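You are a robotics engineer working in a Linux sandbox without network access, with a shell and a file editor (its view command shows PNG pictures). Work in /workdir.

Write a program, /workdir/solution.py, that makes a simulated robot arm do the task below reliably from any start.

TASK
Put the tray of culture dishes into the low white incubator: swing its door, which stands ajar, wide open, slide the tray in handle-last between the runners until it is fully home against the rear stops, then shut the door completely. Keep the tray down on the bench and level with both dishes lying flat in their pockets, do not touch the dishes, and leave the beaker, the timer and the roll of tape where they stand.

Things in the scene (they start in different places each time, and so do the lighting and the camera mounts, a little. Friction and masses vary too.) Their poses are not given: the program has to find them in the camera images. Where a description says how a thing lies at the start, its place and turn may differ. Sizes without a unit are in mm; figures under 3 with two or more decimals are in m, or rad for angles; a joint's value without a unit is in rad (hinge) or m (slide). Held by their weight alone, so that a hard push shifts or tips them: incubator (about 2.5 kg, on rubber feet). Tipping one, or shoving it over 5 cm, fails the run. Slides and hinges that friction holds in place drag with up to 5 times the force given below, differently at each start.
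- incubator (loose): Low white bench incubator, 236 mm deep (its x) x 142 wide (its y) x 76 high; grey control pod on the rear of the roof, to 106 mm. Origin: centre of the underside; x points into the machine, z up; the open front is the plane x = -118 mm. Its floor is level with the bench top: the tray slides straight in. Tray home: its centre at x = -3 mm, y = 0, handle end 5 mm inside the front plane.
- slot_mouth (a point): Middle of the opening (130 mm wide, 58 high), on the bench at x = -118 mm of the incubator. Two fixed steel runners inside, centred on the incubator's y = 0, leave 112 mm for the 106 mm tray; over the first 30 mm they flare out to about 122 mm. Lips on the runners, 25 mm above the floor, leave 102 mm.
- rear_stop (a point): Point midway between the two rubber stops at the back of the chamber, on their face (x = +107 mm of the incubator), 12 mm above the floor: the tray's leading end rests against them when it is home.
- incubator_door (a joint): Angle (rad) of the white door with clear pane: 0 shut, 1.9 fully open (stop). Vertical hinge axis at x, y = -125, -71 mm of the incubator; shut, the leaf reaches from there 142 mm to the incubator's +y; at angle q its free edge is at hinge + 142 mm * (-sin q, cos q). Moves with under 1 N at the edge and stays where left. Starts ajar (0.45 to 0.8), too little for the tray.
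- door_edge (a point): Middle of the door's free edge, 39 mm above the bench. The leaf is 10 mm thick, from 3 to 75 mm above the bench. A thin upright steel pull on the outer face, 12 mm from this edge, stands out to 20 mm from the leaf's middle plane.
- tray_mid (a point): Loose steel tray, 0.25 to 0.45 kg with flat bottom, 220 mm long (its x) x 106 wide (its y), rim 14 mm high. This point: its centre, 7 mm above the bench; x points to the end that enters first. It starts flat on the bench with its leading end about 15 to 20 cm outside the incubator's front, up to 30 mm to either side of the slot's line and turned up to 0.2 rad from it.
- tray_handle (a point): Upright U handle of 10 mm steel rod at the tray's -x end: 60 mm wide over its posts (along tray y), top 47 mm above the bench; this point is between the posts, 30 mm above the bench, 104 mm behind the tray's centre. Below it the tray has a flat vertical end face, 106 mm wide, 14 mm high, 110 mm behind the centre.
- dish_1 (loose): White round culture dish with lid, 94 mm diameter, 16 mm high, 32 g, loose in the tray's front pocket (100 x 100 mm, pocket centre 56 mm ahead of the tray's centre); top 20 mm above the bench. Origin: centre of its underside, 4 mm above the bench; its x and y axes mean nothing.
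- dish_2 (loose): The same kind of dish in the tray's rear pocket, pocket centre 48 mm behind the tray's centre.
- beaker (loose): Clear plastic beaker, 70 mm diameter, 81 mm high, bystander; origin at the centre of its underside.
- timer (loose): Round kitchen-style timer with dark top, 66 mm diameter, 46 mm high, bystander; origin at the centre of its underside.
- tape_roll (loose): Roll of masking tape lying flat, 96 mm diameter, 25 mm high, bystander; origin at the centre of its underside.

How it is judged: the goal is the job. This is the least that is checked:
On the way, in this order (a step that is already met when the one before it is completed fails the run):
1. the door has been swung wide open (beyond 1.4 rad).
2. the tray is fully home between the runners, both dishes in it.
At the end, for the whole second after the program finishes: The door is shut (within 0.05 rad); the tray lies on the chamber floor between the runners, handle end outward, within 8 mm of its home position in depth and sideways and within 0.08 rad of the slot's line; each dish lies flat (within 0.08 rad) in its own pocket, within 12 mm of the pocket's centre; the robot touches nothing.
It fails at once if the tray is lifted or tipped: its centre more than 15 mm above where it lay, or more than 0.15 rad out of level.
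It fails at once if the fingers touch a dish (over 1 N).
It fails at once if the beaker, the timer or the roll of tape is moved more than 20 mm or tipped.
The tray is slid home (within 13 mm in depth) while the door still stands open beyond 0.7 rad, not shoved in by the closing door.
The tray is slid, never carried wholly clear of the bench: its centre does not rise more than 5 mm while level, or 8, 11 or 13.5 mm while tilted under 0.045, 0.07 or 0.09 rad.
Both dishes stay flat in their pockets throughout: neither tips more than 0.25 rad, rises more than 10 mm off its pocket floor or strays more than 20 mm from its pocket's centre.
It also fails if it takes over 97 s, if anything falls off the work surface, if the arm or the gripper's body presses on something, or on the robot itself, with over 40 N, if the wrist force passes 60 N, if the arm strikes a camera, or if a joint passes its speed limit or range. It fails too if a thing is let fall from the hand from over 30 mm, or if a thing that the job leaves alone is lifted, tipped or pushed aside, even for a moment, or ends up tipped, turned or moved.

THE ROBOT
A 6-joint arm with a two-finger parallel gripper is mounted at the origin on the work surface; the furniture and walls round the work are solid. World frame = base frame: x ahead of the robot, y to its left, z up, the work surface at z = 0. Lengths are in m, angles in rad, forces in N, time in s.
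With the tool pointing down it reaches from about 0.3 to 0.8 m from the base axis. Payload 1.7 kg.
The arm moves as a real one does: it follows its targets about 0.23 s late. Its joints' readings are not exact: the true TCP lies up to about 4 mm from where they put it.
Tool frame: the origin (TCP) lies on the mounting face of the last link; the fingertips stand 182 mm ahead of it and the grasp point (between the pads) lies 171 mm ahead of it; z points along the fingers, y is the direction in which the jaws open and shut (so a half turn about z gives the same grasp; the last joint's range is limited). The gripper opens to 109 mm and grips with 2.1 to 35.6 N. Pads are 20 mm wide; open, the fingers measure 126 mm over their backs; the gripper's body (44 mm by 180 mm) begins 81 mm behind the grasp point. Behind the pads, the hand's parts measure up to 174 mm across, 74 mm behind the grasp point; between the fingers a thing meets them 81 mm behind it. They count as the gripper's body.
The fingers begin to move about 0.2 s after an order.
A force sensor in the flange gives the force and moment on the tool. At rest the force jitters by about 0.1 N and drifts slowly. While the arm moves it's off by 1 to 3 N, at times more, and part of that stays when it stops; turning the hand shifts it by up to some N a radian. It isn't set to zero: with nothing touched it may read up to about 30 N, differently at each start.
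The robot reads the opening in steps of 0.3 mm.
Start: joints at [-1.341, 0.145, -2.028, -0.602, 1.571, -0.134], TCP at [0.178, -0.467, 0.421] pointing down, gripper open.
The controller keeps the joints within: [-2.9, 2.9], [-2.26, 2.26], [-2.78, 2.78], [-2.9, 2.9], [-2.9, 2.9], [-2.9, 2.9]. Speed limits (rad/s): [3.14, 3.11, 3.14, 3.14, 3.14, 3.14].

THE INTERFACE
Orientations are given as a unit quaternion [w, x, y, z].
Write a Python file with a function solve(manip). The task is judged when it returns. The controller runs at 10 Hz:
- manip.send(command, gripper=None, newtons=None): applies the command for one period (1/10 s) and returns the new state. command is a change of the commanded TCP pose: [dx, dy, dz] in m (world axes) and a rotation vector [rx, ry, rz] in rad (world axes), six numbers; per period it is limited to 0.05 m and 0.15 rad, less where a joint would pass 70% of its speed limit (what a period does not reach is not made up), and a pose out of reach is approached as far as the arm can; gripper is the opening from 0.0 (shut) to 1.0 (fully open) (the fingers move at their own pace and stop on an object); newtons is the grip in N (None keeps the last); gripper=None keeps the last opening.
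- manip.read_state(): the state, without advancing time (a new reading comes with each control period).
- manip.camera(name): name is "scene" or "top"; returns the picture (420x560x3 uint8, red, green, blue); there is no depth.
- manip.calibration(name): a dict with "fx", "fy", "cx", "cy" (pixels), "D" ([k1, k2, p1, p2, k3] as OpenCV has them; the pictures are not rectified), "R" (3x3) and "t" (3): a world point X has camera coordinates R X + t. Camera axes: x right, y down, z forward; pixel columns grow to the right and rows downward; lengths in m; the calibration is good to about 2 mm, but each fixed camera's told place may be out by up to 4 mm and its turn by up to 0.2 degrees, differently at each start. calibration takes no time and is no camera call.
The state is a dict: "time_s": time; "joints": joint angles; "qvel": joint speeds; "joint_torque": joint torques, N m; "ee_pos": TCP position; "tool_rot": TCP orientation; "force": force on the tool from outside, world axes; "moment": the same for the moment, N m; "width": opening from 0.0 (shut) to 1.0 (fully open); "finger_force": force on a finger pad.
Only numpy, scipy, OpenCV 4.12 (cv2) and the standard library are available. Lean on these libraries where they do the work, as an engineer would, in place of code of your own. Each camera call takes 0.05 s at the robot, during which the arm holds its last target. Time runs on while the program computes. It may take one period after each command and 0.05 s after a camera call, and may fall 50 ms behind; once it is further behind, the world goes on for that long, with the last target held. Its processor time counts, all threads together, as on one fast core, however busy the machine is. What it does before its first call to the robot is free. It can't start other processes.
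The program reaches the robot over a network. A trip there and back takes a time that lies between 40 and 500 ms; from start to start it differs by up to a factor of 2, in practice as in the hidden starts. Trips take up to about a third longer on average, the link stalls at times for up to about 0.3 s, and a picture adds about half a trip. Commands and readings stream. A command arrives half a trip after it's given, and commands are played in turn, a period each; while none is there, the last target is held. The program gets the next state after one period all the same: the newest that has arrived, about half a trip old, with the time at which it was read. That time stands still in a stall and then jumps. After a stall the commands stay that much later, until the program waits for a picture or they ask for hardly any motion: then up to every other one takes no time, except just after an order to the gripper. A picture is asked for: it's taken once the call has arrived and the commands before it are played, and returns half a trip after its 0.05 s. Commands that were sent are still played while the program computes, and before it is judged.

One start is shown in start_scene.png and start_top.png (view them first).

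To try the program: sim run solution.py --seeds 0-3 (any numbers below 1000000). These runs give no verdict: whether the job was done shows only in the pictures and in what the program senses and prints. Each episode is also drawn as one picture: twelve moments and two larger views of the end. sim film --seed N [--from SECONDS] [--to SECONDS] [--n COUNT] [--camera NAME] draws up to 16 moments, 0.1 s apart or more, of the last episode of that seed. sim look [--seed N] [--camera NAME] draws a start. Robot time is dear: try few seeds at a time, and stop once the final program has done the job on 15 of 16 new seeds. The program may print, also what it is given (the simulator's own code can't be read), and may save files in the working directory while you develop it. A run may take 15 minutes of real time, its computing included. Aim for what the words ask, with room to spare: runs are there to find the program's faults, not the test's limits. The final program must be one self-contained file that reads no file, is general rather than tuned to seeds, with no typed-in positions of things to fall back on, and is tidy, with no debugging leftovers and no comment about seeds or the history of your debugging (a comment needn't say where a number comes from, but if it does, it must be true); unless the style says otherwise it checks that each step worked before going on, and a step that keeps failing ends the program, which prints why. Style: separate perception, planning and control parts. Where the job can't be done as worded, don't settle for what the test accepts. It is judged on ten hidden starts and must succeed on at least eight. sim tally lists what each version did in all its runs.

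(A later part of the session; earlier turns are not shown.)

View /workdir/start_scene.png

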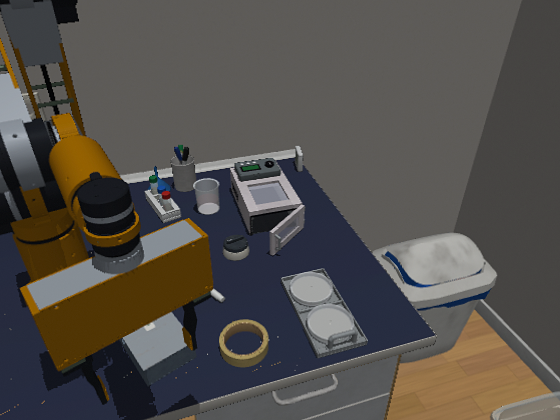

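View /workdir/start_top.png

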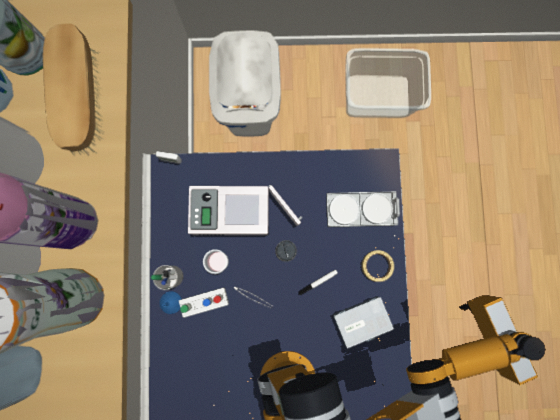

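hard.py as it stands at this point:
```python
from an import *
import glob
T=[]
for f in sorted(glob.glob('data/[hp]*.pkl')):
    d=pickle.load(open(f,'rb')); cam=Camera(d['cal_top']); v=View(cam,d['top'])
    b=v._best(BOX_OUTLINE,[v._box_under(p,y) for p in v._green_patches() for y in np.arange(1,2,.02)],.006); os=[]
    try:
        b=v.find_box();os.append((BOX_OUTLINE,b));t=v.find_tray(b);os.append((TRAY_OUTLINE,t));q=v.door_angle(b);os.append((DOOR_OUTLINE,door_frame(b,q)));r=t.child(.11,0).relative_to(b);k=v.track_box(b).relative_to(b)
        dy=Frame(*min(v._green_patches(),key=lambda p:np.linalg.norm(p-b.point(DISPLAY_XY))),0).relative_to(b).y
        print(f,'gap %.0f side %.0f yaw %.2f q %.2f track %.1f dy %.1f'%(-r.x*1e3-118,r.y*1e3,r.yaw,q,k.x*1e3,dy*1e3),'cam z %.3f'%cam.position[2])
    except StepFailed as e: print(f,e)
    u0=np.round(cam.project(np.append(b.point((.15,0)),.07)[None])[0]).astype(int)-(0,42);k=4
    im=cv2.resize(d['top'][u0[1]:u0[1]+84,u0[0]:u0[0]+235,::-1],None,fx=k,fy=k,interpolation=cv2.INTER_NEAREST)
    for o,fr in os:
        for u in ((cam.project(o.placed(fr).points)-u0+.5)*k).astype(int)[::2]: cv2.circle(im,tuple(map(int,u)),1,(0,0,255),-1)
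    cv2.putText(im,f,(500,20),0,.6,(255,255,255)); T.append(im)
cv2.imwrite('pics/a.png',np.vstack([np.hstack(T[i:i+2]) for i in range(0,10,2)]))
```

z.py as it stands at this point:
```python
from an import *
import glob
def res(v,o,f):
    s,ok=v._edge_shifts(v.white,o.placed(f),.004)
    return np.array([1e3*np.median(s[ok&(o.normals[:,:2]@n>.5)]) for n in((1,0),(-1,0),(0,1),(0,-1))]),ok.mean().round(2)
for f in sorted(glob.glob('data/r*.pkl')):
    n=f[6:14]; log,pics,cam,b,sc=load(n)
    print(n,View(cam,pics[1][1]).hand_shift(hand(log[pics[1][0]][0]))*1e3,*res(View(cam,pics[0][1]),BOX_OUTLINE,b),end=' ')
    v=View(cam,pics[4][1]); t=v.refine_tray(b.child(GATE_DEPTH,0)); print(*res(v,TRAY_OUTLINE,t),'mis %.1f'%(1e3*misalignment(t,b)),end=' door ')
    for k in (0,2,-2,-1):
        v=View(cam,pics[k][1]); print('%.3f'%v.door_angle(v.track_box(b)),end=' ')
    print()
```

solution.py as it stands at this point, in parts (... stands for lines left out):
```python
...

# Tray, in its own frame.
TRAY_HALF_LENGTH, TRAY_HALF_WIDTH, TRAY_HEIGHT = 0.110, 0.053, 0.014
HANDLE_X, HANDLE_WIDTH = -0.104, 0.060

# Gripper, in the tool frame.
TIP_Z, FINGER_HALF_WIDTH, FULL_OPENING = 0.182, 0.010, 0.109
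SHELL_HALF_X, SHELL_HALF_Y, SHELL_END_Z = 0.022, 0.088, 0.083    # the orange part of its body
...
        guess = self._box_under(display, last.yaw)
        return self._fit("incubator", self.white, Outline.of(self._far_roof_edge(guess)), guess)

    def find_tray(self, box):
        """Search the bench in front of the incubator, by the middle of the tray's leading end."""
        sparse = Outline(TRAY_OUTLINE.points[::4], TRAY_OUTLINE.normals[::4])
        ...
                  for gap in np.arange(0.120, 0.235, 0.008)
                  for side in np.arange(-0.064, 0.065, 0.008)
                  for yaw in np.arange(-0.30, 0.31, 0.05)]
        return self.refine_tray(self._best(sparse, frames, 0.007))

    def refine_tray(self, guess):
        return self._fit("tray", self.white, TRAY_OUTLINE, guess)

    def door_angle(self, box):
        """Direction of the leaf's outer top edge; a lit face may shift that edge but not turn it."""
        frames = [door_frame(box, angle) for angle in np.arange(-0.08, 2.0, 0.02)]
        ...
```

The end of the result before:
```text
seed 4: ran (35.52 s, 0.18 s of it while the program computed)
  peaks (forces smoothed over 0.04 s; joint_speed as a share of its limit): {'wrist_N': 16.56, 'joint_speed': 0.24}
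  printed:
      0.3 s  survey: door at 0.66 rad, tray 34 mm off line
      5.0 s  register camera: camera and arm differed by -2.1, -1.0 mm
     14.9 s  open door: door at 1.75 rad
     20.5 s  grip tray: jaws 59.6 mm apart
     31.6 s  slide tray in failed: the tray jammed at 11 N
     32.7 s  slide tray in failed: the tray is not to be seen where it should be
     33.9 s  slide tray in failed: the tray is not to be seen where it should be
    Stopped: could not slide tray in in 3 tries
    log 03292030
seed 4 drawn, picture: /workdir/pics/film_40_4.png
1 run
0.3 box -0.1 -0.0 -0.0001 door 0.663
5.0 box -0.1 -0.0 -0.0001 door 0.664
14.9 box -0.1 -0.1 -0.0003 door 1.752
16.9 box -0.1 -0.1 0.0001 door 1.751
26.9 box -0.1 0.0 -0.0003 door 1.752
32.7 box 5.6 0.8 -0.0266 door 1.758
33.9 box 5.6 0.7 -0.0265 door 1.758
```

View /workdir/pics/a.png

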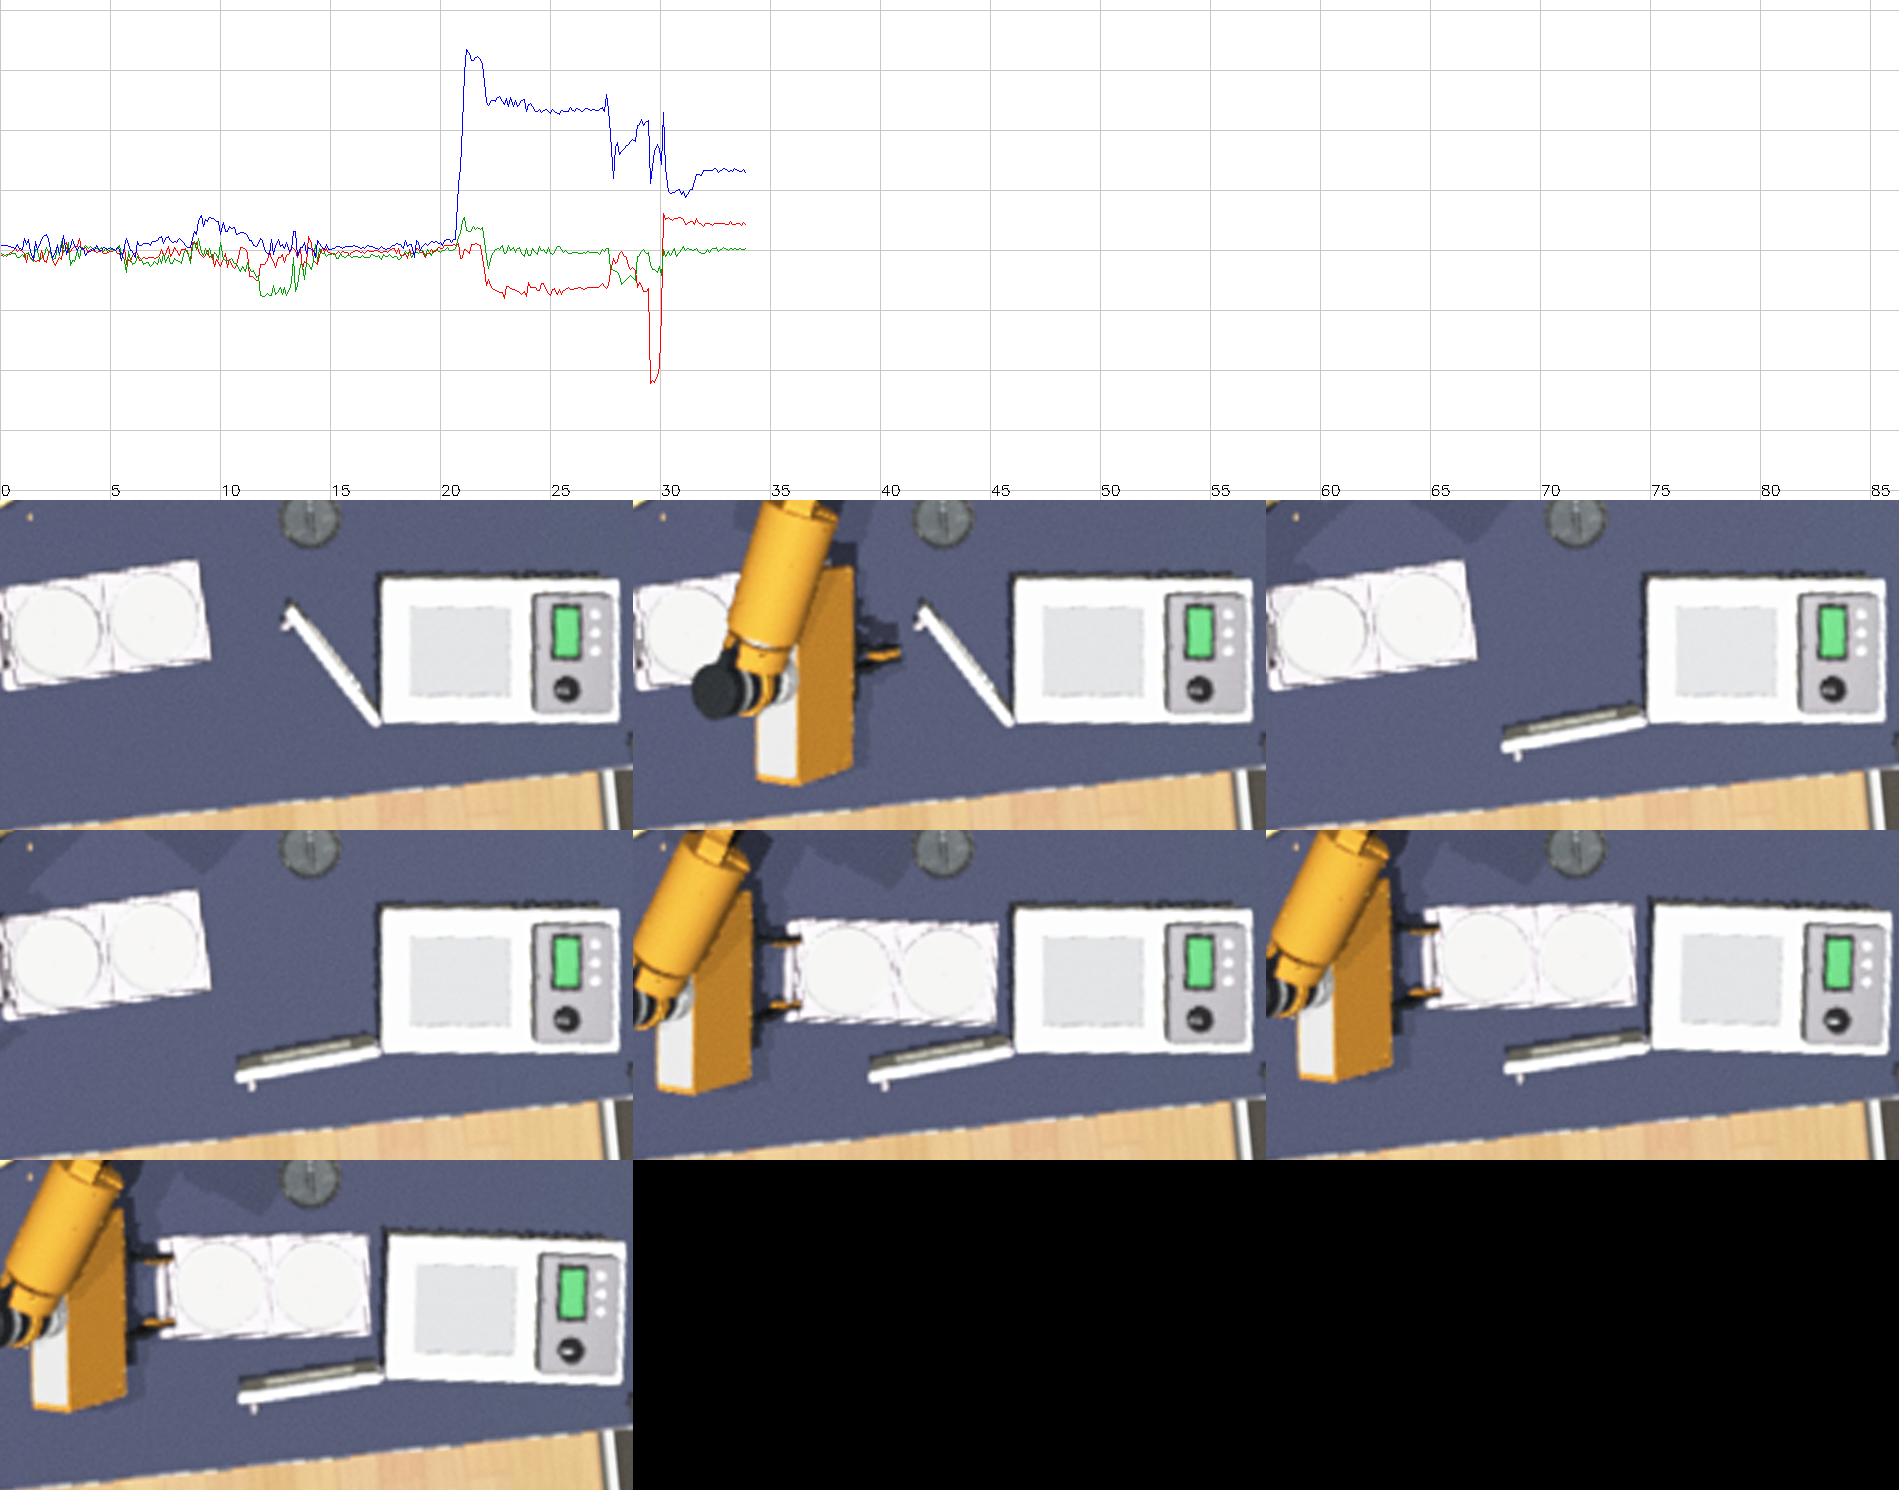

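```bash
cd /workdir; python3 - <<'E'
s=open('solution.py').read()
def rep(a,b):
    global s
    assert s.count(a)==1,(s.count(a),a)
    s=s.replace(a,b)
def between(a,b,new):
    global s
    i=s.index(a); j=s.index(b,i); s=s[:i]+new+s[j:]
between("    def find_tray","    def door_angle",'''    def _search_tray(self, centre, spans):
        """Fit the tray from the best of a grid of poses within (x, y, yaw) spans of a centre."""
        xs, ys, yaws = (np.arange(-span, span + pitch / 2, pitch)
                        for span, pitch in zip(spans, (0.008, 0.008, 0.05)))
        frames = [centre.child(x, y, yaw) for x in xs for y in ys for yaw in yaws]
        sparse = Outline(TRAY_OUTLINE.points[::4], TRAY_OUTLINE.normals[::4])
        return self._fit("tray", self.white, TRAY_OUTLINE, self._best(sparse, frames, 0.007))

    def find_tray(self, box):
        """Search the stretch of bench in front of the incubator."""
        centre = box.child(-BOX_HALF_DEPTH - TRAY_START_GAP - TRAY_HALF_LENGTH, 0)
        return self._search_tray(centre, (0.056, 0.056, 0.30))

    def track_tray(self, last):
        return self._search_tray(last, (0.016, 0.024, 0.10))

''')
s=s.replace("refine_tray","track_tray")
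rep("HANDLE_X, HANDLE_WIDTH = -0.104, 0.060\n","HANDLE_X, HANDLE_WIDTH = -0.104, 0.060\nTRAY_START_GAP = 0.175      # middle of the range of its distances from the incubator's front\n")
open('solution.py','w').write(s)
E
python3 hard.py | cut -c1-52 | paste - -; sed -i 's/refine_tray/track_tray/' z.py; mv data/r03292030.pkl data/x.pkl; python3 z.py
tail -9 dev.py > inj.py; cat solution.py wrap.py inj.py > dev.py; sim run dev.py --seeds 4; python3 an.py 03292030
```

View /workdir/pics/a.png

```bash
cd /workdir; cat solution.py
```

```text
data/h00448919.pkl gap 169 side -17 yaw -0.11 q 0.66	data/h00524291.pkl gap 171 side 42 yaw 0.17 q 0.73 t
data/h00625400.pkl gap 167 side -44 yaw -0.16 q 0.54	data/h00711131.pkl gap 191 side -19 yaw -0.08 q 0.79
data/h00988490.pkl gap 177 side 23 yaw 0.19 q 0.73 t	data/h01295064.pkl gap 191 side 40 yaw 0.15 q 0.53 t
data/h01508025.pkl gap 168 side 40 yaw 0.13 q 0.51 t	data/h02831027.pkl gap 186 side -2 yaw -0.12 q 0.63 
data/h03970952.pkl gap 194 side -21 yaw -0.13 q 0.62	data/h05095393.pkl gap 193 side 8 yaw -0.10 q 0.72 t
data/p00689996.pkl gap 175 side 18 yaw 0.08 q 0.80 t	data/p00739198.pkl gap 190 side 28 yaw 0.16 q 0.57 t
data/p01128272.pkl gap 167 side -18 yaw 0.12 q 0.56 	data/p01959839.pkl gap 191 side 7 yaw -0.03 q 0.63 t
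data/p02445618.pkl gap 165 side -6 yaw 0.18 q 0.50 t	data/p02885199.pkl gap 181 side 22 yaw 0.02 q 0.56 t
data/p03128805.pkl gap 184 side -20 yaw -0.16 q 0.76	data/p03292030.pkl gap 183 side 34 yaw 0.15 q 0.66 t
data/p03327269.pkl gap 184 side -25 yaw -0.18 q 0.47	data/p03456147.pkl gap 182 side 10 yaw 0.09 q 0.48 t
data/p03728229.pkl gap 166 side 1 yaw -0.19 q 0.70 t	data/p03732136.pkl gap 192 side 12 yaw -0.02 q 0.65 
data/p03768673.pkl gap 164 side 9 yaw 0.02 q 0.74 tr	data/p04135344.pkl gap 171 side -29 yaw -0.09 q 0.66
data/p04244835.pkl gap 177 side 15 yaw -0.01 q 0.68 	data/p04254547.pkl gap 165 side 24 yaw 0.16 q 0.48 t
00625400 [-2.8 -2.9  0. ] [-0.5  0.  -1.5  0. ] 1.0 [ 0.  -0.5  0.5  1. ] 0.91 mis 3.5 door 0.535 1.723 1.723 -0.002 
00711131 [ 0.4 -4.9  0. ] [0. 0. 1. 0.] 1.0 [0. 0. 1. 1.] 0.94 mis 3.4 door 0.786 1.731 1.731 0.000 
00988490 [ 5.7 -5.6  0. ] [0.5 0.5 1.  0. ] 1.0 [0.  0.  0.5 1.2] 0.86 mis 2.8 door 0.734 1.735 1.740 0.018 
02885199 [-1.1  2.2  0. ] [0.  0.2 0.  0. ] 1.0 [-0.2 -1.   0.5  1. ] 0.87 mis 1.4 door 0.560 1.756 1.755 0.008 
03456147 [ 2.5 -5.2  0. ] [0.5 0.5 0.5 0. ] 1.0 [ 0.   0.  -0.2  0. ] 0.89 mis 4.6 door 0.485 1.750 1.751 0.007 
03768673 [ 6.  -2.1  0. ] [0.5 0.5 0.5 0. ] 1.0 [0.2 1.  0.5 1. ] 0.94 mis 3.2 door 0.737 1.743 0.007 0.007 
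04135344 [ 6.3 -1.4  0. ] [0.5 1.  0.  0. ] 1.0 [0.2 1.  1.  1. ] 0.89 mis 2.6 door 0.660 1.735 1.736 0.002 
05095393 [ 0.8 -5.4  0. ] [0.  0.  0.8 0. ] 0.74 [0.2 0.2 1.  1.5] 0.88 mis 3.4 door 0.717 1.749 1.755 0.000 
seed 4: ran (73.91 s, 0.23 s of it while the program computed)
  peaks (forces smoothed over 0.04 s; joint_speed as a share of its limit): {'wrist_N': 16.55, 'joint_speed': 0.33}
  printed:
      0.3 s  survey: door at 0.66 rad, tray 34 mm off line
      5.0 s  register camera: camera and arm differed by -2.1, -1.0 mm
     14.8 s  open door: door at 1.75 rad
     20.5 s  grip tray: jaws 59.6 mm apart
     33.0 s  slide tray in failed: the tray jammed at 11 N
     44.2 s  slide tray in: last correction before entering 0.4 mm
     56.7 s  push tray home: met the stops +1.4 mm from where they were expected
     72.2 s  shut door: door at -0.008 rad by touch, 0.003 rad by sight
    log 03292030
seed 4 drawn, picture: /workdir/pics/film_41_4.png
1 run
0.3 box -0.1 -0.0 -0.0001 door 0.663
5.0 box -0.1 -0.0 -0.0001 door 0.664
14.8 box -0.1 -0.1 -0.0005 door 1.752
16.8 box -0.1 -0.0 -0.0000 door 1.752
26.9 box -0.1 -0.0 0.0000 door 1.752
27.8 box 0.0 -0.0 -0.0002 door 1.753
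34.1 box 6.4 0.9 -0.0316 door 1.754
35.2 box 6.4 0.9 -0.0316 door 1.754
39.1 box 6.4 0.9 -0.0314 door 1.754
44.2 box 6.4 0.9 -0.0315 door -0.001
58.8 box 6.3 0.9 -0.0317 door 1.754
72.2 box 6.4 0.9 -0.0314 door 0.004
```

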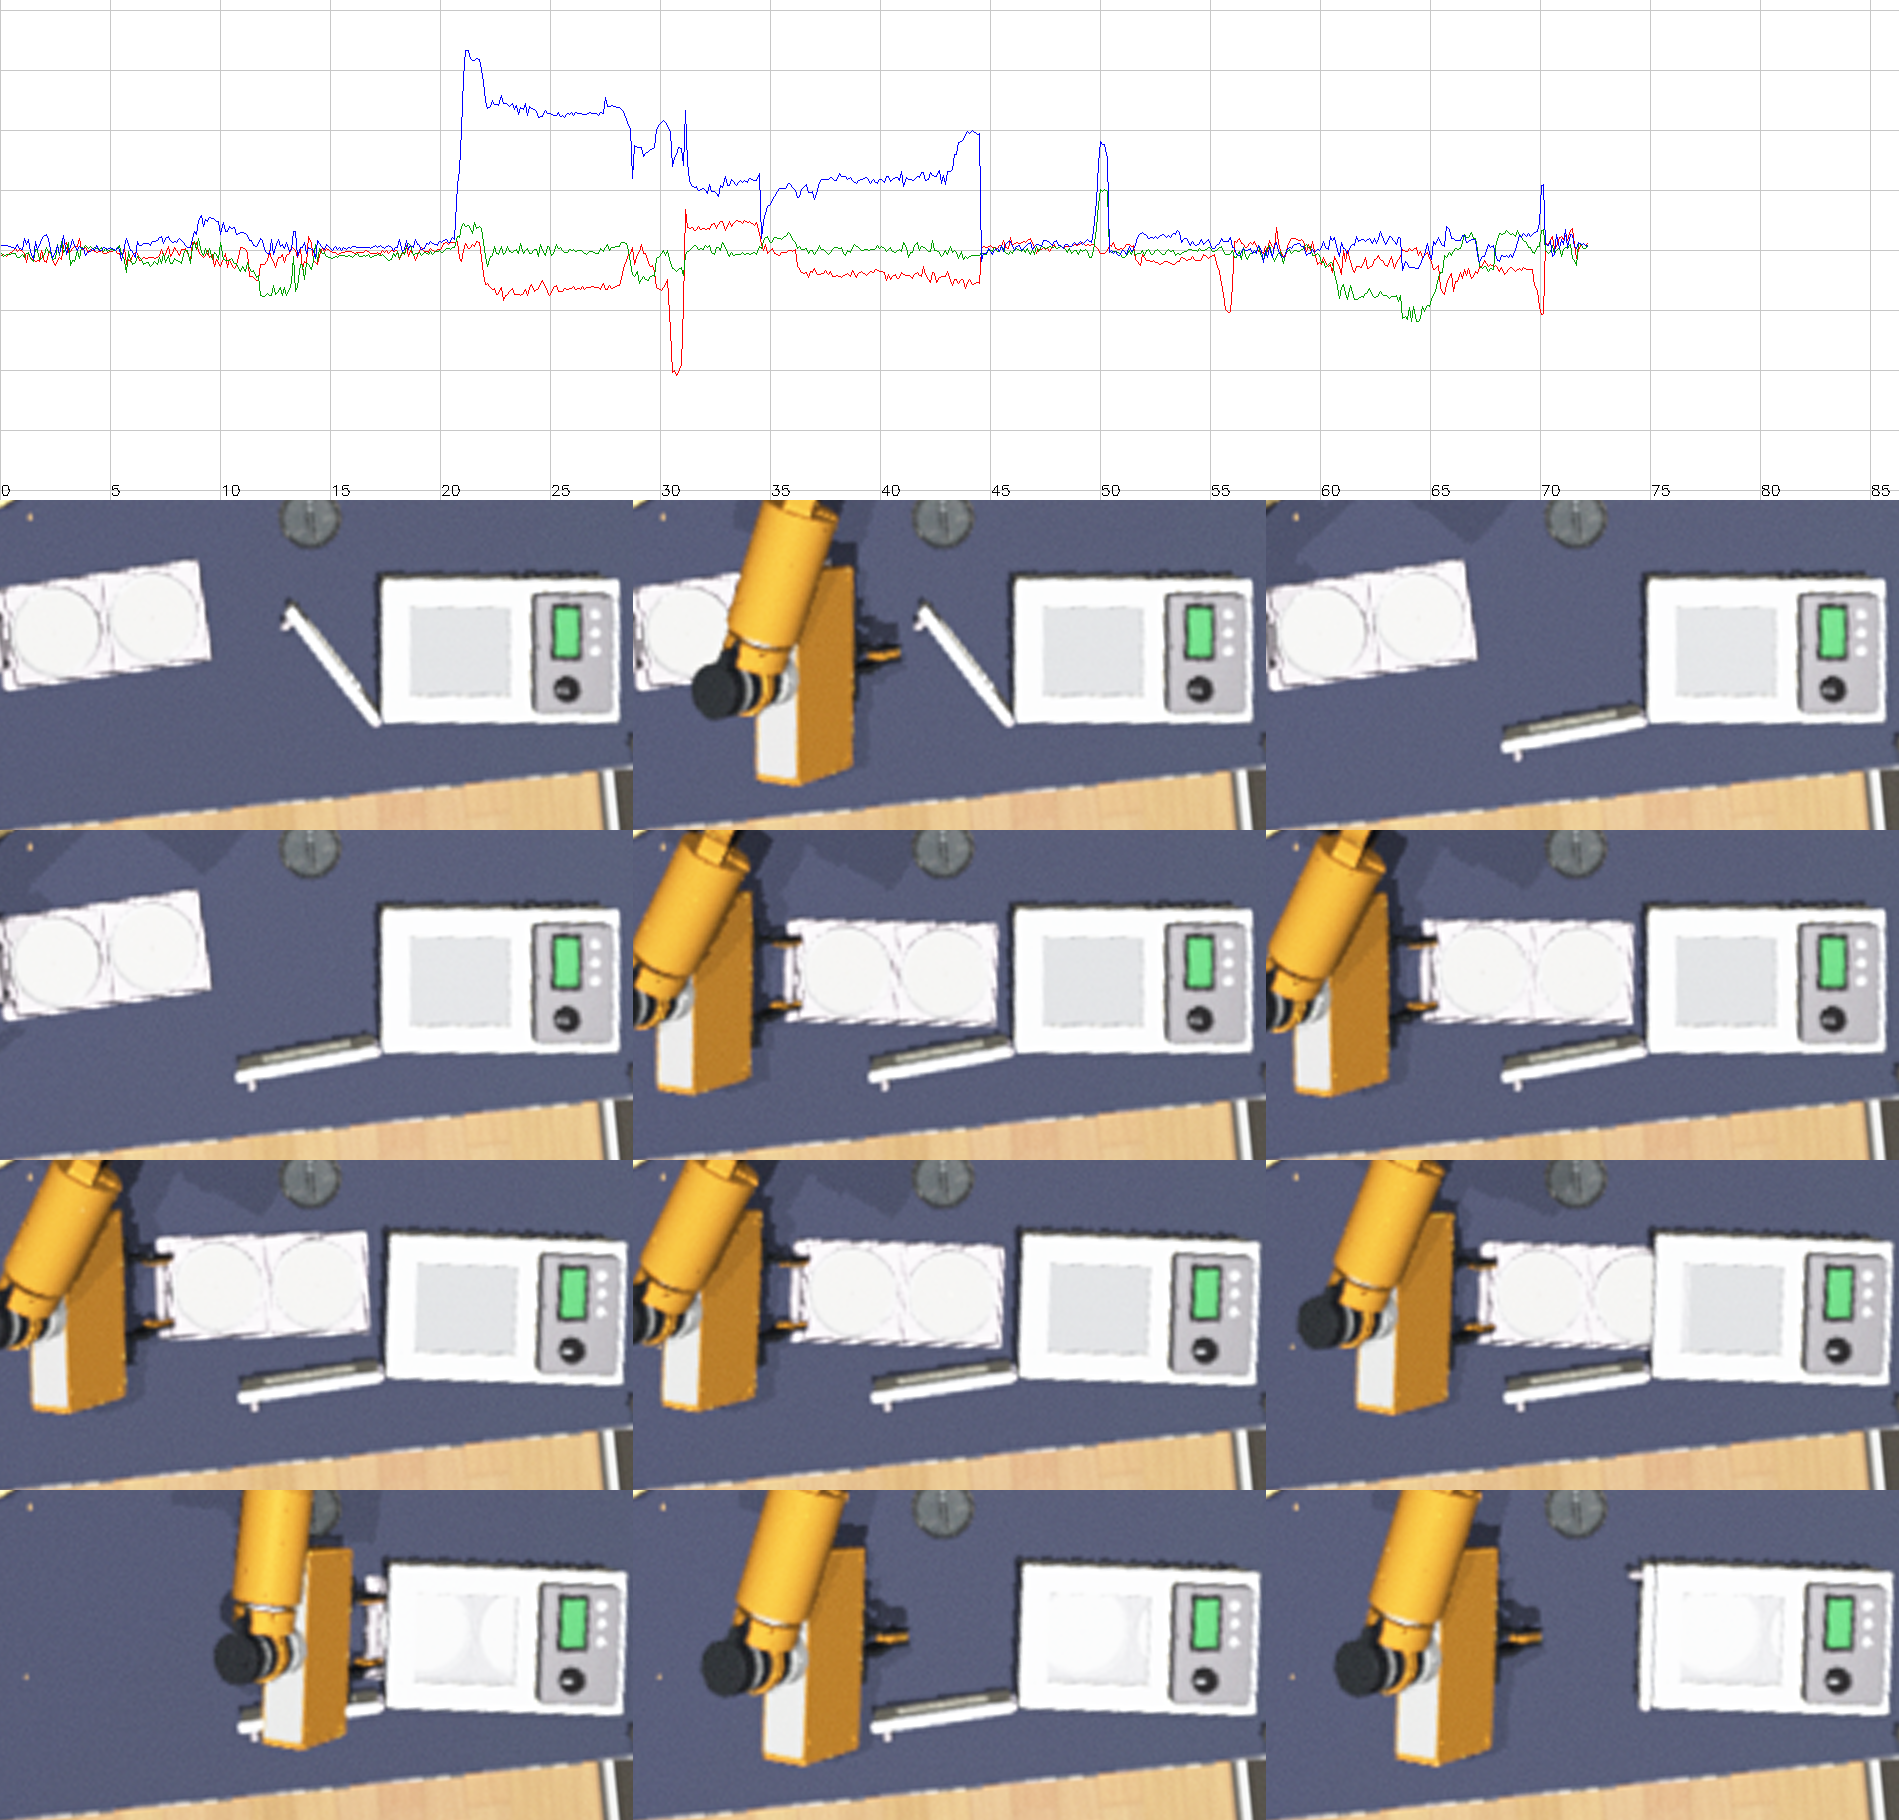

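```text
"""Slide a tray of culture dishes into a bench incubator and shut its door.

Perception  fits outline models to the top camera's picture.
Planning    turns the fitted poses into fingertip poses and paths.
Control     streams those paths to the arm and watches the wrist force.
Task        runs the steps in order, checking and if need be repeating each.

Units are m, rad, N and s. Unless said otherwise, "depth" is the incubator's x
(into the machine) and "side" is its y (away from the hinge).
"""
from collections import deque
from dataclasses import dataclass, replace

import cv2
import numpy as np
from scipy.ndimage import gaussian_filter1d, map_coordinates
from scipy.optimize import least_squares
from scipy.spatial.transform import Rotation

# Incubator, in its own frame.
BOX_HALF_DEPTH, BOX_HALF_WIDTH, BOX_HEIGHT = 0.118, 0.071, 0.076
DISPLAY_XY, DISPLAY_HEIGHT = (0.0603, 0.0225), 0.106
HINGE_XY = (-0.125, -0.071)
DOOR_HALF_THICKNESS, DOOR_HEIGHT = 0.005, 0.075
HOME_DEPTH = -0.003

# Tray, in its own frame.
TRAY_HALF_LENGTH, TRAY_HALF_WIDTH, TRAY_HEIGHT = 0.110, 0.053, 0.014
HANDLE_X, HANDLE_WIDTH = -0.104, 0.060
TRAY_START_GAP = 0.175      # middle of the range of its distances from the incubator's front

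# Gripper, in the tool frame.
TIP_Z, FINGER_HALF_WIDTH, FULL_OPENING = 0.182, 0.010, 0.109
SHELL_HALF_X, SHELL_HALF_Y, SHELL_END_Z = 0.022, 0.088, 0.083    # the orange part of its body

PERIOD = 0.1


class StepFailed(Exception):
    """A step did not do what it should."""


def rot2(angle):
    c, s = np.cos(angle), np.sin(angle)
    return np.array([[c, -s], [s, c]])


@dataclass(frozen=True)
class Frame:
    """A pose in the plane of the bench."""
    x: float
    y: float
    yaw: float

    def point(self, local):
        return np.asarray(local) @ rot2(self.yaw).T + (self.x, self.y)

    def axis(self, index):
        return np.append(rot2(self.yaw)[:, index], 0.0)

    def child(self, x, y, yaw=0.0):
        return Frame(*self.point((x, y)), self.yaw + yaw)

    def relative_to(self, parent):
        xy = (np.array([self.x, self.y]) - (parent.x, parent.y)) @ rot2(parent.yaw)
        return Frame(*xy, self.yaw - parent.yaw)


def door_frame(box, angle):
    """Frame on the hinge: y runs along the leaf, x out of its inner face."""
    return box.child(*HINGE_XY, angle)


# ================================================================ perception

class Camera:
    """Pinhole camera with lens distortion."""

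    def __init__(self, cal):
        self.K = np.array([[cal["fx"], 0, cal["cx"]], [0, cal["fy"], cal["cy"]], [0, 0, 1.0]])
        self.D = np.array(cal["D"], float)
        self.R = np.array(cal["R"], float)
        self.position = -self.R.T @ np.array(cal["t"], float)

    def project(self, points):
        local = (points.reshape(-1, 3) - self.position) @ self.R.T
        pixels, _ = cv2.projectPoints(local, np.zeros(3), np.zeros(3), self.K, self.D)
        return pixels.reshape(points.shape[:-1] + (2,))

    def on_plane(self, pixel, height):
        ray = cv2.undistortPoints(np.array([[pixel]], float), self.K, self.D).ravel()
        ray = self.R.T @ np.append(ray, 1.0)
        return (self.position + ray * (height - self.position[2]) / ray[2])[:2]

    def sample(self, channel, points):
        pixels = self.project(points)
        return map_coordinates(channel, [pixels[..., 1], pixels[..., 0]], order=1, mode="nearest")


@dataclass
class Outline:
    """Points on a thing's edges, with the level directions that lead off it."""
    points: np.ndarray
    normals: np.ndarray

    @staticmethod
    def of(*edges, spacing=0.004):
        """Each edge is (start xyz, end xyz, outward xy)."""
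        points, normals = [], []
        for start, end, outward in edges:
            count = int(np.linalg.norm(np.subtract(end, start)) / spacing) + 1
            points.append(np.linspace(start, end, count))
            normals.append(np.tile([*outward, 0.0], (count, 1)))
        return Outline(np.vstack(points), np.vstack(normals))

    def placed(self, frame):
        turn = np.eye(3)
        turn[:2, :2] = rot2(frame.yaw)
        return Outline(self.points @ turn.T + (frame.x, frame.y, 0), self.normals @ turn.T)


def rectangle_edges(half_x, half_y, z, corner=0.006):
    """The +x, -x, +y and -y edges of a rectangle, less its corners."""
    x, y = half_x - corner, half_y - corner
    return ([((s * half_x, -y, z), (s * half_x, y, z), (s, 0)) for s in (1, -1)]
            + [((-x, s * half_y, z), (x, s * half_y, z), (0, s)) for s in (1, -1)])


def tray_outline():
    """The rim, without the part of the rear end that the handle hides."""
    front, _, left, right = rectangle_edges(TRAY_HALF_LENGTH, TRAY_HALF_WIDTH, TRAY_HEIGHT)
    rear = [((-TRAY_HALF_LENGTH, s * 0.037, TRAY_HEIGHT), (-TRAY_HALF_LENGTH, s * 0.050, TRAY_HEIGHT),
             (-1, 0)) for s in (1, -1)]
    return Outline.of(front, left, right, *rear)


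GLARE = 0.0012      # white paint looks this much larger than it is
BOX_EDGES = rectangle_edges(BOX_HALF_DEPTH + GLARE, BOX_HALF_WIDTH + GLARE, BOX_HEIGHT)
BOX_OUTLINE = Outline.of(*BOX_EDGES)
TRAY_OUTLINE = tray_outline()
DOOR_OUTLINE = Outline.of(((-DOOR_HALF_THICKNESS - GLARE, 0.014, DOOR_HEIGHT),
                           (-DOOR_HALF_THICKNESS - GLARE, 0.120, DOOR_HEIGHT), (-1, 0)), spacing=0.002)


class View:
    """One picture from the top camera, and what can be measured in it."""

    MIN_STEP = 15.0         # grey levels across an edge
    MIN_SUPPORT = 0.55      # share of an outline that must be found

    def __init__(self, camera, picture):
        self.camera = camera
        self.rgb = picture.astype(np.float32)
        self.white = self.rgb.min(axis=2)   # dark for the bench, the wooden floor and the arm

    def _contrast(self, outline, frames, reach):
        """For each frame, how much brighter it is just inside the outline than outside."""
        placed = [outline.placed(frame) for frame in frames]
        points = np.array([p.points for p in placed])
        step = reach * np.array([p.normals for p in placed])
        return self.camera.sample(self.white, points - step) - self.camera.sample(self.white, points + step)

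    def _edge_shifts(self, channel, outline, reach):
        """Distance along each normal to the steepest fall, and whether there is one."""
        pitch, half_edge = 0.0005, 6
        count = int(reach / pitch) + half_edge
        offsets = np.arange(-count, count + 1) * pitch
        profiles = self.camera.sample(
            channel, outline.points[:, None] + offsets[:, None] * outline.normals[:, None])
        fall = -gaussian_filter1d(profiles, 3.0, axis=1, order=1, mode="nearest")
        peak = fall[:, half_edge:-half_edge].argmax(axis=1) + half_edge
        rows = np.arange(len(peak))
        step = profiles[rows, peak - half_edge] - profiles[rows, peak + half_edge]
        return offsets[peak], (step > self.MIN_STEP) & (np.abs(offsets[peak]) < reach - pitch)

    def _fit(self, name, channel, outline, frame, reaches=(0.009, 0.005, 0.004), turn=True):
        """Move the frame until the outline lies on the picture's edges.

        A weak pull towards no change pins whatever the edges found leave undetermined.
        """
        nx, ny = outline.normals[:, 0], outline.normals[:, 1]
        columns = [nx, ny, ny * outline.points[:, 0] - nx * outline.points[:, 1]]
        design = np.column_stack(columns if turn else columns[:2])
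        pull = np.diag([0.1, 0.1, 0.01][:design.shape[1]])
        for reach in reaches:
            shifts, found = self._edge_shifts(channel, outline.placed(frame), reach)
            if found.mean() < self.MIN_SUPPORT:
                raise StepFailed(f"the {name} is not to be seen where it should be")
            A = np.vstack([design[found], pull])
            b = 1e3 * np.append(shifts[found], np.zeros(len(pull)))
            fit = least_squares(lambda p: A @ p - b, np.linalg.lstsq(A, b, rcond=None)[0],
                                jac=lambda p: A, loss="soft_l1")
            frame = frame.child(*fit.x / 1e3)
        if np.sum(np.abs(fit.fun[:-len(pull)]) < 2.5) < self.MIN_SUPPORT * len(shifts):
            raise StepFailed(f"the outline of the {name} does not fit the picture")
        return frame

    def _best(self, outline, frames, reach):
        return frames[int(np.clip(self._contrast(outline, frames, reach), -80, 80).mean(axis=1).argmax())]

    def _green_patches(self):
        """Places of the green patches that are about the size of the incubator's display."""
        red, green, blue = np.moveaxis(self.rgb, 2, 0)
        mask = (green - np.maximum(red, blue) > 20).astype(np.uint8)
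        _, _, stats, centres = cv2.connectedComponentsWithStats(mask)
        places = [self.camera.on_plane(centre, DISPLAY_HEIGHT)
                  for centre, area in zip(centres[1:], stats[1:, cv2.CC_STAT_AREA]) if 50 < area < 400]
        if not places:
            raise StepFailed("the incubator's display is not to be seen")
        return places

    @staticmethod
    def _box_under(display, yaw):
        return Frame(*display, yaw).child(-DISPLAY_XY[0], -DISPLAY_XY[1])

    def _far_side(self, frame):
        """Sign, along the frame's y, of the side that faces away from the camera."""
        return -np.sign((self.camera.position - (frame.x, frame.y, 0)) @ frame.axis(1))

    def _far_roof_edge(self, box):
        """The near edge is of no use: a lit wall below it looks like more roof."""
        return BOX_EDGES[2 if self._far_side(box) > 0 else 3]

    def find_box(self):
        """Try the roof's outline at every turn about each patch that may be the display."""
        frames = [self._box_under(place, yaw)
                  for place in self._green_patches() for yaw in np.arange(-np.pi, np.pi, 0.04)]
        guess = self._best(BOX_OUTLINE, frames, 0.006)
        return self._fit("incubator", self.white, Outline.of(*BOX_EDGES[:2], self._far_roof_edge(guess)), guess)

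    def track_box(self, last):
        """Follow the incubator by display and side while the tray or the door masks its front."""
        display = min(self._green_patches(), key=lambda p: np.linalg.norm(p - last.point(DISPLAY_XY)))
        guess = self._box_under(display, last.yaw)
        return self._fit("incubator", self.white, Outline.of(self._far_roof_edge(guess)), guess)

    def _search_tray(self, centre, spans):
        """Fit the tray from the best of a grid of poses within (x, y, yaw) spans of a centre."""
        xs, ys, yaws = (np.arange(-span, span + pitch / 2, pitch)
                        for span, pitch in zip(spans, (0.008, 0.008, 0.05)))
        frames = [centre.child(x, y, yaw) for x in xs for y in ys for yaw in yaws]
        sparse = Outline(TRAY_OUTLINE.points[::4], TRAY_OUTLINE.normals[::4])
        return self._fit("tray", self.white, TRAY_OUTLINE, self._best(sparse, frames, 0.007))

    def find_tray(self, box):
        """Search the stretch of bench in front of the incubator."""
        centre = box.child(-BOX_HALF_DEPTH - TRAY_START_GAP - TRAY_HALF_LENGTH, 0)
        return self._search_tray(centre, (0.056, 0.056, 0.30))

    def track_tray(self, last):
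        return self._search_tray(last, (0.016, 0.024, 0.10))

    def door_angle(self, box):
        """Direction of the leaf's outer top edge; a lit face may shift that edge but not turn it."""
        frames = [door_frame(box, angle) for angle in np.arange(-0.08, 2.0, 0.02)]
        leaf = self._fit("door", self.white, DOOR_OUTLINE, self._best(DOOR_OUTLINE, frames, 0.004))
        return leaf.yaw - box.yaw

    def hand_shift(self, hand):
        """How far the orange gripper body appears from where the arm's readings put it."""
        def corner(y, z):
            return Hand(np.array([0, 0, hand.tip[2]]), 0.0, hand.tilt).tool_point((-SHELL_HALF_X, y, z))

        frame = hand.frame()
        far = self._far_side(frame)
        end = SHELL_HALF_Y - 0.008
        outline = Outline.of(
            (corner(-end, SHELL_END_Z), corner(end, SHELL_END_Z), (1, 0)),
            (corner(far * SHELL_HALF_Y, SHELL_END_Z - 0.060), corner(far * SHELL_HALF_Y, SHELL_END_Z - 0.010),
             (0, far)))
        orange = self.rgb[..., 0] - 1.5 * self.rgb[..., 2]
        seen = self._fit("gripper", orange, outline, frame, (0.016, 0.006, 0.004), turn=False)
        return np.array([seen.x - frame.x, seen.y - frame.y, 0.0])


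# ================================================================== planning

@dataclass(frozen=True)
class Hand:
    """Pose of the hand: the point between the fingertips, a heading, and a lean.

    The jaws open across the heading; with a tilt the fingers point forward as well as down.
    """
    tip: np.ndarray
    yaw: float
    tilt: float

    @staticmethod
    def at(frame, x, y, z, tilt=0.0):
        return Hand(np.append(frame.point((x, y)), z), frame.yaw, tilt)

    def rotation(self):
        return Rotation.from_euler("ZY", [self.yaw, np.pi - self.tilt])

    def tool_point(self, local):
        return self.tip + self.rotation().apply(np.subtract(local, (0, 0, TIP_Z)))

    def moved(self, shift):
        return replace(self, tip=self.tip + shift)

    def at_height(self, z):
        return replace(self, tip=np.append(self.tip[:2], z))

    def frame(self):
        return Frame(self.tip[0], self.tip[1], self.yaw)


TRAVEL_HEIGHT = 0.110       # fingertips clear the door, the roof and the bystanders
DOOR_PUSH_HEIGHT = 0.054
DOOR_OPEN, DOOR_WIDE_ENOUGH, DOOR_SHUT_ENOUGH = 1.78, 1.62, 0.04
OPEN_RADIUS, SHUT_RADIUS = 0.124, 0.106     # the second keeps clear of the pull
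DOOR_LEAD = 0.014           # gap between fingers and leaf on the way down
GRIP_TILT, GRIP_HEIGHT, GRIP_AHEAD = 0.52, 0.028, 0.004
JAWS_CLEAR = 0.084
PUSH_TILT, PUSH_GAP = 0.30, 0.0030      # leaning lets the fingertips reach under the lintel
GATE_DEPTH = -BOX_HALF_DEPTH - TRAY_HALF_LENGTH - 0.014     # tray just short of the mouth
ENTERED_DEPTH = GATE_DEPTH + 0.055      # leading end past the flare of the runners
HANDOVER_DEPTH = HOME_DEPTH - 0.025     # as far as the gripping fingers clear the lintel


def line(start, end):
    """Straight path between two hand poses, over u = 0 to 1."""
    turn = (end.yaw - start.yaw + np.pi) % (2 * np.pi) - np.pi
    return lambda u: Hand(start.tip + u * (end.tip - start.tip), start.yaw + u * turn,
                          start.tilt + u * (end.tilt - start.tilt))


def lookout_pose(box):
    """Where the hand is in plain view and hides neither door nor incubator."""
    return Hand.at(box, -BOX_HALF_DEPTH - 0.120, 0, TRAVEL_HEIGHT, GRIP_TILT)


def door_pose(box, angle, opening):
    """Shut fingers with their edge on the leaf: its inner face to open, its outer to shut."""
    reach = DOOR_HALF_THICKNESS + FINGER_HALF_WIDTH
    x, radius = (reach, OPEN_RADIUS) if opening else (-reach, SHUT_RADIUS)
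    return Hand.at(door_frame(box, angle), x, radius, DOOR_PUSH_HEIGHT)


def door_sweep(box, start, end, opening):
    """Arc from a little short of the leaf at one angle to the leaf at another."""
< truncated lines 342-365 >
...LENGTH * abs(np.sin(offset.yaw))


def push_pose(box, depth, gap):
    """Shut fingertips on the end face of a tray at this depth, a gap above the bench."""
    return Hand.at(box, depth - TRAY_HALF_LENGTH - FINGER_HALF_WIDTH * np.cos(PUSH_TILT), 0,
                   gap + FINGER_HALF_WIDTH * np.sin(PUSH_TILT), PUSH_TILT)


# =================================================================== control

class Arm:
    """Streams hand poses to the robot and stops on unexpected force."""

    SPEED, TURN_RATE = 0.20, 0.9
    FORCE_LIMIT = 26.0
    JAM_FORCE = 6.5         # less than it takes to shove the incubator

    def __init__(self, manip):
        self.manip = manip
        self.state = manip.read_state()
        self.fresh = True
        self.recent = deque([self.state] * 12, maxlen=12)
        self.bias = np.array(self.state["force"])
        self._adopt_reading()
        back = self._rotation.apply((1, 0, 0))
        self.hand = Hand(self.tip(), np.arctan2(-back[1], -back[0]), 0.0)

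    @staticmethod
    def _tool_pose(state):
        return np.array(state["ee_pos"]), Rotation.from_quat(state["tool_rot"], scalar_first=True)

    def _adopt_reading(self):
        self._position, self._rotation = self._tool_pose(self.state)

    def tip(self, periods_ago=0):
        position, rotation = self._tool_pose(self.recent[-1 - periods_ago])
        return position + rotation.apply((0, 0, TIP_Z))

    def force(self):
        return np.array(self.state["force"]) - self.bias

    def opening(self):
        return self.state["width"] * FULL_OPENING

    def step(self, hand, **jaws):
        position, rotation = hand.tool_point((0, 0, 0)), hand.rotation()
        command = np.append(position - self._position, (rotation * self._rotation.inv()).as_rotvec())
        state = self.manip.send(command, **jaws)
        self.fresh = state["time_s"] > self.state["time_s"]
        self.state, self.hand, self._position, self._rotation = state, hand, position, rotation
        self.recent.append(state)

    def hold(self, periods):
        for _ in range(periods):
            self.step(self.hand)

    def settle(self):
        """Wait until the readings show that the arm has caught up and stands still."""
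        for waited in range(15):
            self.hold(1)
            near = np.linalg.norm(self.tip() - self.hand.tip) < 0.002
            if waited >= 2 and self.fresh and near and np.abs(self.state["qvel"]).max() < 0.012:
                return

    def tare(self):
        """Zero the force reading; the hand must be clear of everything."""
        self.settle()
        samples = []
        for _ in range(2):
            self.hold(1)
            samples.append(self.state["force"])
        self.bias = np.mean(samples, axis=0)

    def resync(self):
        """Remove any offset between the tracked target and the arm, which must be clear."""
        self.tare()
        self._adopt_reading()
        self.hold(1)
        self.settle()

    def order_jaws(self, opening, newtons=None):
        self.step(self.hand, gripper=opening / FULL_OPENING, newtons=newtons)

    def await_jaws(self):
        """Wait, after an order, until the fingers have stopped."""
        self.hold(6)
        for _ in range(20):
            before = self.opening()
            self.hold(1)
            if self.fresh and abs(self.opening() - before) < 0.0005:
                return

    def _halt(self, reason):
        """Back off to where the hand was just before the contact, and give up the move."""
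        retreat = line(self.hand, replace(self.hand, tip=self.tip(periods_ago=4)))
        for u in (0.4, 0.8, 1.0):
            self.step(retreat(u))
        self.settle()
        raise StepFailed(reason)

    def _guarded_step(self, hand):
        self.step(hand)
        force = np.linalg.norm(self.force())
        if force > self.FORCE_LIMIT:
            self._halt(f"the hand met {force:.0f} N on its way")

    @staticmethod
    def _paced(path, speed, turn_rate):
        """One pose per period along a path, with a gentle start and stop, at these mean speeds."""
        poses = [path(u) for u in np.linspace(0, 1, 9)]
        length = sum(np.linalg.norm(b.tip - a.tip) for a, b in zip(poses, poses[1:]))
        turn = np.hypot(poses[-1].yaw - poses[0].yaw, poses[-1].tilt - poses[0].tilt)
        count = int(np.ceil(max(length / speed, turn / turn_rate, 0.4) / PERIOD))
        return [path(u * u * (3 - 2 * u)) for u in np.arange(1, count + 1) / count]

    def follow(self, path, speed=SPEED, turn_rate=TURN_RATE):
        for hand in self._paced(path, speed, turn_rate):
            self._guarded_step(hand)

    def move(self, goal, speed=SPEED, turn_rate=TURN_RATE):
        self.follow(line(self.hand, goal), speed, turn_rate)

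    def travel(self, goal):
        """Go up, across and down."""
        if self.hand.tip[2] < TRAVEL_HEIGHT - 0.001:
            self.move(self.hand.at_height(TRAVEL_HEIGHT), 0.10)
        self.move(goal.at_height(max(goal.tip[2], TRAVEL_HEIGHT)))
        if goal.tip[2] < TRAVEL_HEIGHT - 0.001:
            self.settle()
            self.move(goal, 0.06)

    def creep(self, direction, distance, newtons, speed=0.002):
        """Inch along until the resistance rises; return the fingertips' place then, or None.

        The pad reading is the mean of two fingers and does not drift, so it gets the lower
        threshold; the wrist reading covers contacts off the pads.
        """
        def resistance(state):
            return np.array([2 * state["finger_force"], -0.5 * np.dot(state["force"], direction)])

        threshold = np.median([resistance(state) for state in self.recent], axis=0) + newtons
        gone, waits = 0.0, 0
        while waits < 15:
            if np.any(resistance(self.state) > threshold):
                return self.tip()
            stride = speed * PERIOD if self.fresh and gone < distance else 0.0
            self._guarded_step(self.hand.moved(stride * direction))
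            gone += stride
            waits = 0 if stride else waits + 1
        return None

    def slide(self, goal, speed, guided=False):
        """Move a held thing over the bench; if guided, give way to forces from the side.

        The hand sinks a little whenever it starts to bear the thing's weight, and never rises
        above the goal's height.
        """
        give, bench_friction, deepest = 3e-5, 0.3, 0.003
        ahead, side = goal.frame().axis(0), goal.frame().axis(1)
        height, aside, jammed = self.hand.tip[2], 0.0, 0
        for hand in self._paced(line(self.hand, goal), speed, turn_rate=0.15):
            self._guarded_step(hand.moved(aside * side).at_height(height))
            if not self.fresh:
                continue
            drag, lateral, support = -self.force() @ ahead, self.force() @ side, self.force()[2]
            height += give * (support - np.clip(support, 1.5, 9.0))
            height = np.clip(height, goal.tip[2] - deepest, goal.tip[2])
            if guided:
                aside += give * (lateral - np.clip(lateral, -2.5, 2.5))
            jammed = jammed + 1 if drag - bench_friction * max(support, 0) > self.JAM_FORCE else 0
            if jammed >= 3:
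                self._halt(f"the tray jammed at {drag:.0f} N")


# ====================================================================== task

class Job:
    """The steps of the task."""

    TRIES = 3
    LAST_START = 80.0       # a step begun later could overrun the time allowed

    def __init__(self, manip):
        self.manip = manip
        self.arm = Arm(manip)
        self.camera = Camera(manip.calibration("top"))
        self.box = self.tray = self.door = None

    def run(self):
        for step in (self.survey, self.register_camera, self.open_door, self.grip_tray,
                     self.slide_tray_in, self.push_tray_home, self.shut_door):
            self.attempt(step)

    def attempt(self, step):
        name = step.__name__.replace("_", " ")
        for _ in range(self.TRIES):
            if self.arm.state["time_s"] > self.LAST_START:
                raise StepFailed(f"no time is left to {name}")
            try:
                result = step()
            except StepFailed as failure:
                print(f"{self.arm.state['time_s']:5.1f} s  {name} failed: {failure}")
            else:
                print(f"{self.arm.state['time_s']:5.1f} s  {name}: {result}")
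                return
        raise StepFailed(f"could not {name} in {self.TRIES} tries")

    def look(self):
        self.arm.settle()
        return View(self.camera, self.manip.camera("top"))

    def look_at_door(self, ajar=True):
        view = self.look()
        self.box = view.find_box() if ajar else view.track_box(self.box)
        self.door = view.door_angle(self.box)

    def survey(self):
        view = self.look()
        self.box = view.find_box()
        self.tray = view.find_tray(self.box)
        self.door = view.door_angle(self.box)
        return f"door at {self.door:.2f} rad, tray {1e3 * misalignment(self.tray, self.box):.0f} mm off line"

    def register_camera(self):
        """Shift the camera's told place so that it sees the hand where the arm reads it."""
        self.arm.order_jaws(0.0, 15.0)
        self.arm.travel(lookout_pose(self.box))
        self.arm.resync()
        view = self.look()
        shift = view.hand_shift(self.arm.hand)
        self.camera.position = self.camera.position - shift
        self.box, self.tray = (Frame(f.x - shift[0], f.y - shift[1], f.yaw) for f in (self.box, self.tray))
        return f"camera and arm differed by {1e3 * shift[0]:.1f}, {1e3 * shift[1]:.1f} mm"

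    def open_door(self):
        arm = self.arm
        if self.door < DOOR_WIDE_ENOUGH:
            sweep = door_sweep(self.box, self.door, DOOR_OPEN, opening=True)
            try:
                arm.travel(sweep(0))
                arm.follow(sweep, 0.045)
                arm.hold(2)
            finally:
                arm.move(Hand.at(arm.hand.frame(), 0.008, 0, arm.hand.tip[2], arm.hand.tilt))
                arm.travel(grip_pose(self.tray).at_height(TRAVEL_HEIGHT))
                self.look_at_door()
        if self.door < DOOR_WIDE_ENOUGH:
            raise StepFailed(f"the door stands at only {self.door:.2f} rad")
        return f"door at {self.door:.2f} rad"

    def grip_tray(self):
        arm = self.arm
        arm.order_jaws(JAWS_CLEAR)
        arm.await_jaws()
        arm.travel(grip_pose(self.tray).at_height(TRAVEL_HEIGHT))
        self.tray = self.look().track_tray(self.tray)
        arm.travel(grip_pose(self.tray))
        arm.tare()
        arm.order_jaws(0.0, 9.0)
        arm.await_jaws()
        self.check_grip()
        return f"jaws {1e3 * arm.opening():.1f} mm apart"

    def check_grip(self):
        if abs(self.arm.opening() - HANDLE_WIDTH) > 0.005:
            raise StepFailed(f"the jaws, {1e3 * self.arm.opening():.0f} mm apart, do not hold the handle")

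    def carry_tray(self, depth, speed, guided=False):
        goal, start = self.box.child(depth, 0), self.arm.hand
        try:
            self.arm.slide(carry_pose(start, self.tray, goal), speed, guided)
        except StepFailed:
            self.tray = moved_along(self.tray, start.frame(), self.arm.hand.frame())
            raise
        self.tray = goal

    def line_up_tray(self):
        """Bring the tray onto the slot's line just short of the mouth, correcting by sight."""
        self.check_grip()
        self.carry_tray(self.tray.relative_to(self.box).x, 0.02)
        self.carry_tray(GATE_DEPTH, 0.045)
        for _ in range(4):
            view = self.look()
            self.box, self.tray = view.find_box(), view.track_tray(self.tray)
            error = misalignment(self.tray, self.box)
            self.carry_tray(GATE_DEPTH, 0.01)
            if error < 0.003:
                return error
        raise StepFailed(f"the tray stays {1e3 * error:.0f} mm off the slot's line")

    def slide_tray_in(self):
        error = self.line_up_tray()
        try:
            for depth, speed in ((ENTERED_DEPTH, 0.018), (HANDOVER_DEPTH, 0.035)):
                self.carry_tray(depth, speed, guided=True)
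                moved = self.look().track_box(self.box).relative_to(self.box)
                if np.hypot(moved.x, moved.y) > 0.004:
                    raise StepFailed("the tray shoved the incubator")
            self.check_grip()
        except StepFailed:
            self.carry_tray(GATE_DEPTH, 0.035, guided=True)
            raise
        return f"last correction before entering {1e3 * error:.1f} mm"

    def push_tray_home(self):
        arm, box = self.arm, self.box
        ahead, down = box.axis(0), np.array([0, 0, -1.0])
        if arm.opening() > HANDLE_WIDTH / 2:
            arm.order_jaws(JAWS_CLEAR - 0.008)
            arm.await_jaws()
        start = push_pose(box, HANDOVER_DEPTH - 0.015, 0.0065)
        arm.move(start.at_height(arm.hand.tip[2]), 0.05)
        arm.order_jaws(0.0, 20.0)
        arm.hold(3)
        arm.move(start, 0.025)
        arm.tare()
        bench = arm.creep(down, 0.013, 1.0, speed=0.003)
        if bench is None:
            raise StepFailed("the fingertips did not find the bench")
        height = bench[2] + PUSH_GAP
        arm.move(arm.hand.at_height(height))
        home = push_pose(box, HOME_DEPTH, 0).at_height(height)
        arm.move(home.moved(-0.004 * ahead), 0.016)
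        stop = arm.creep(ahead, 0.010, 2.5)
        arm.move(start.at_height(height + 0.003), 0.04)
        if stop is None:
            raise StepFailed("the tray did not meet the rear stops")
        short = (home.tip - stop) @ ahead
        if short > 0.004:
            raise StepFailed(f"the tray sticks {1e3 * short:.0f} mm short of home")
        return f"met the stops {-1e3 * short:+.1f} mm from where they were expected"

    def shut_door(self):
        arm = self.arm
        if self.door > DOOR_WIDE_ENOUGH:
            arm.travel(lookout_pose(self.box))
            self.look_at_door()
        ahead, shut = self.box.axis(0), door_pose(self.box, 0.0, opening=False)
        sweep = door_sweep(self.box, self.door, 0.004 / SHUT_RADIUS, opening=False)
        try:
            arm.travel(sweep(0))
            arm.follow(sweep, 0.045)
            stop = arm.creep(ahead, 0.010, 2.0)
        finally:
            arm.move(Hand.at(arm.hand.frame(), -0.012, 0, arm.hand.tip[2], arm.hand.tilt))
            arm.travel(lookout_pose(self.box))
            self.look_at_door(ajar=False)
        if stop is None:
            raise StepFailed("the door did not meet its frame")
        felt = (shut.tip - stop) @ ahead / SHUT_RADIUS
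        result = f"door at {felt:.3f} rad by touch, {self.door:.3f} rad by sight"
        if felt > 0.025 or self.door > DOOR_SHUT_ENOUGH:
            raise StepFailed(result)
        return result


def solve(manip):
    try:
        Job(manip).run()
    except StepFailed as failure:
        print(f"Stopped: {failure}")
```

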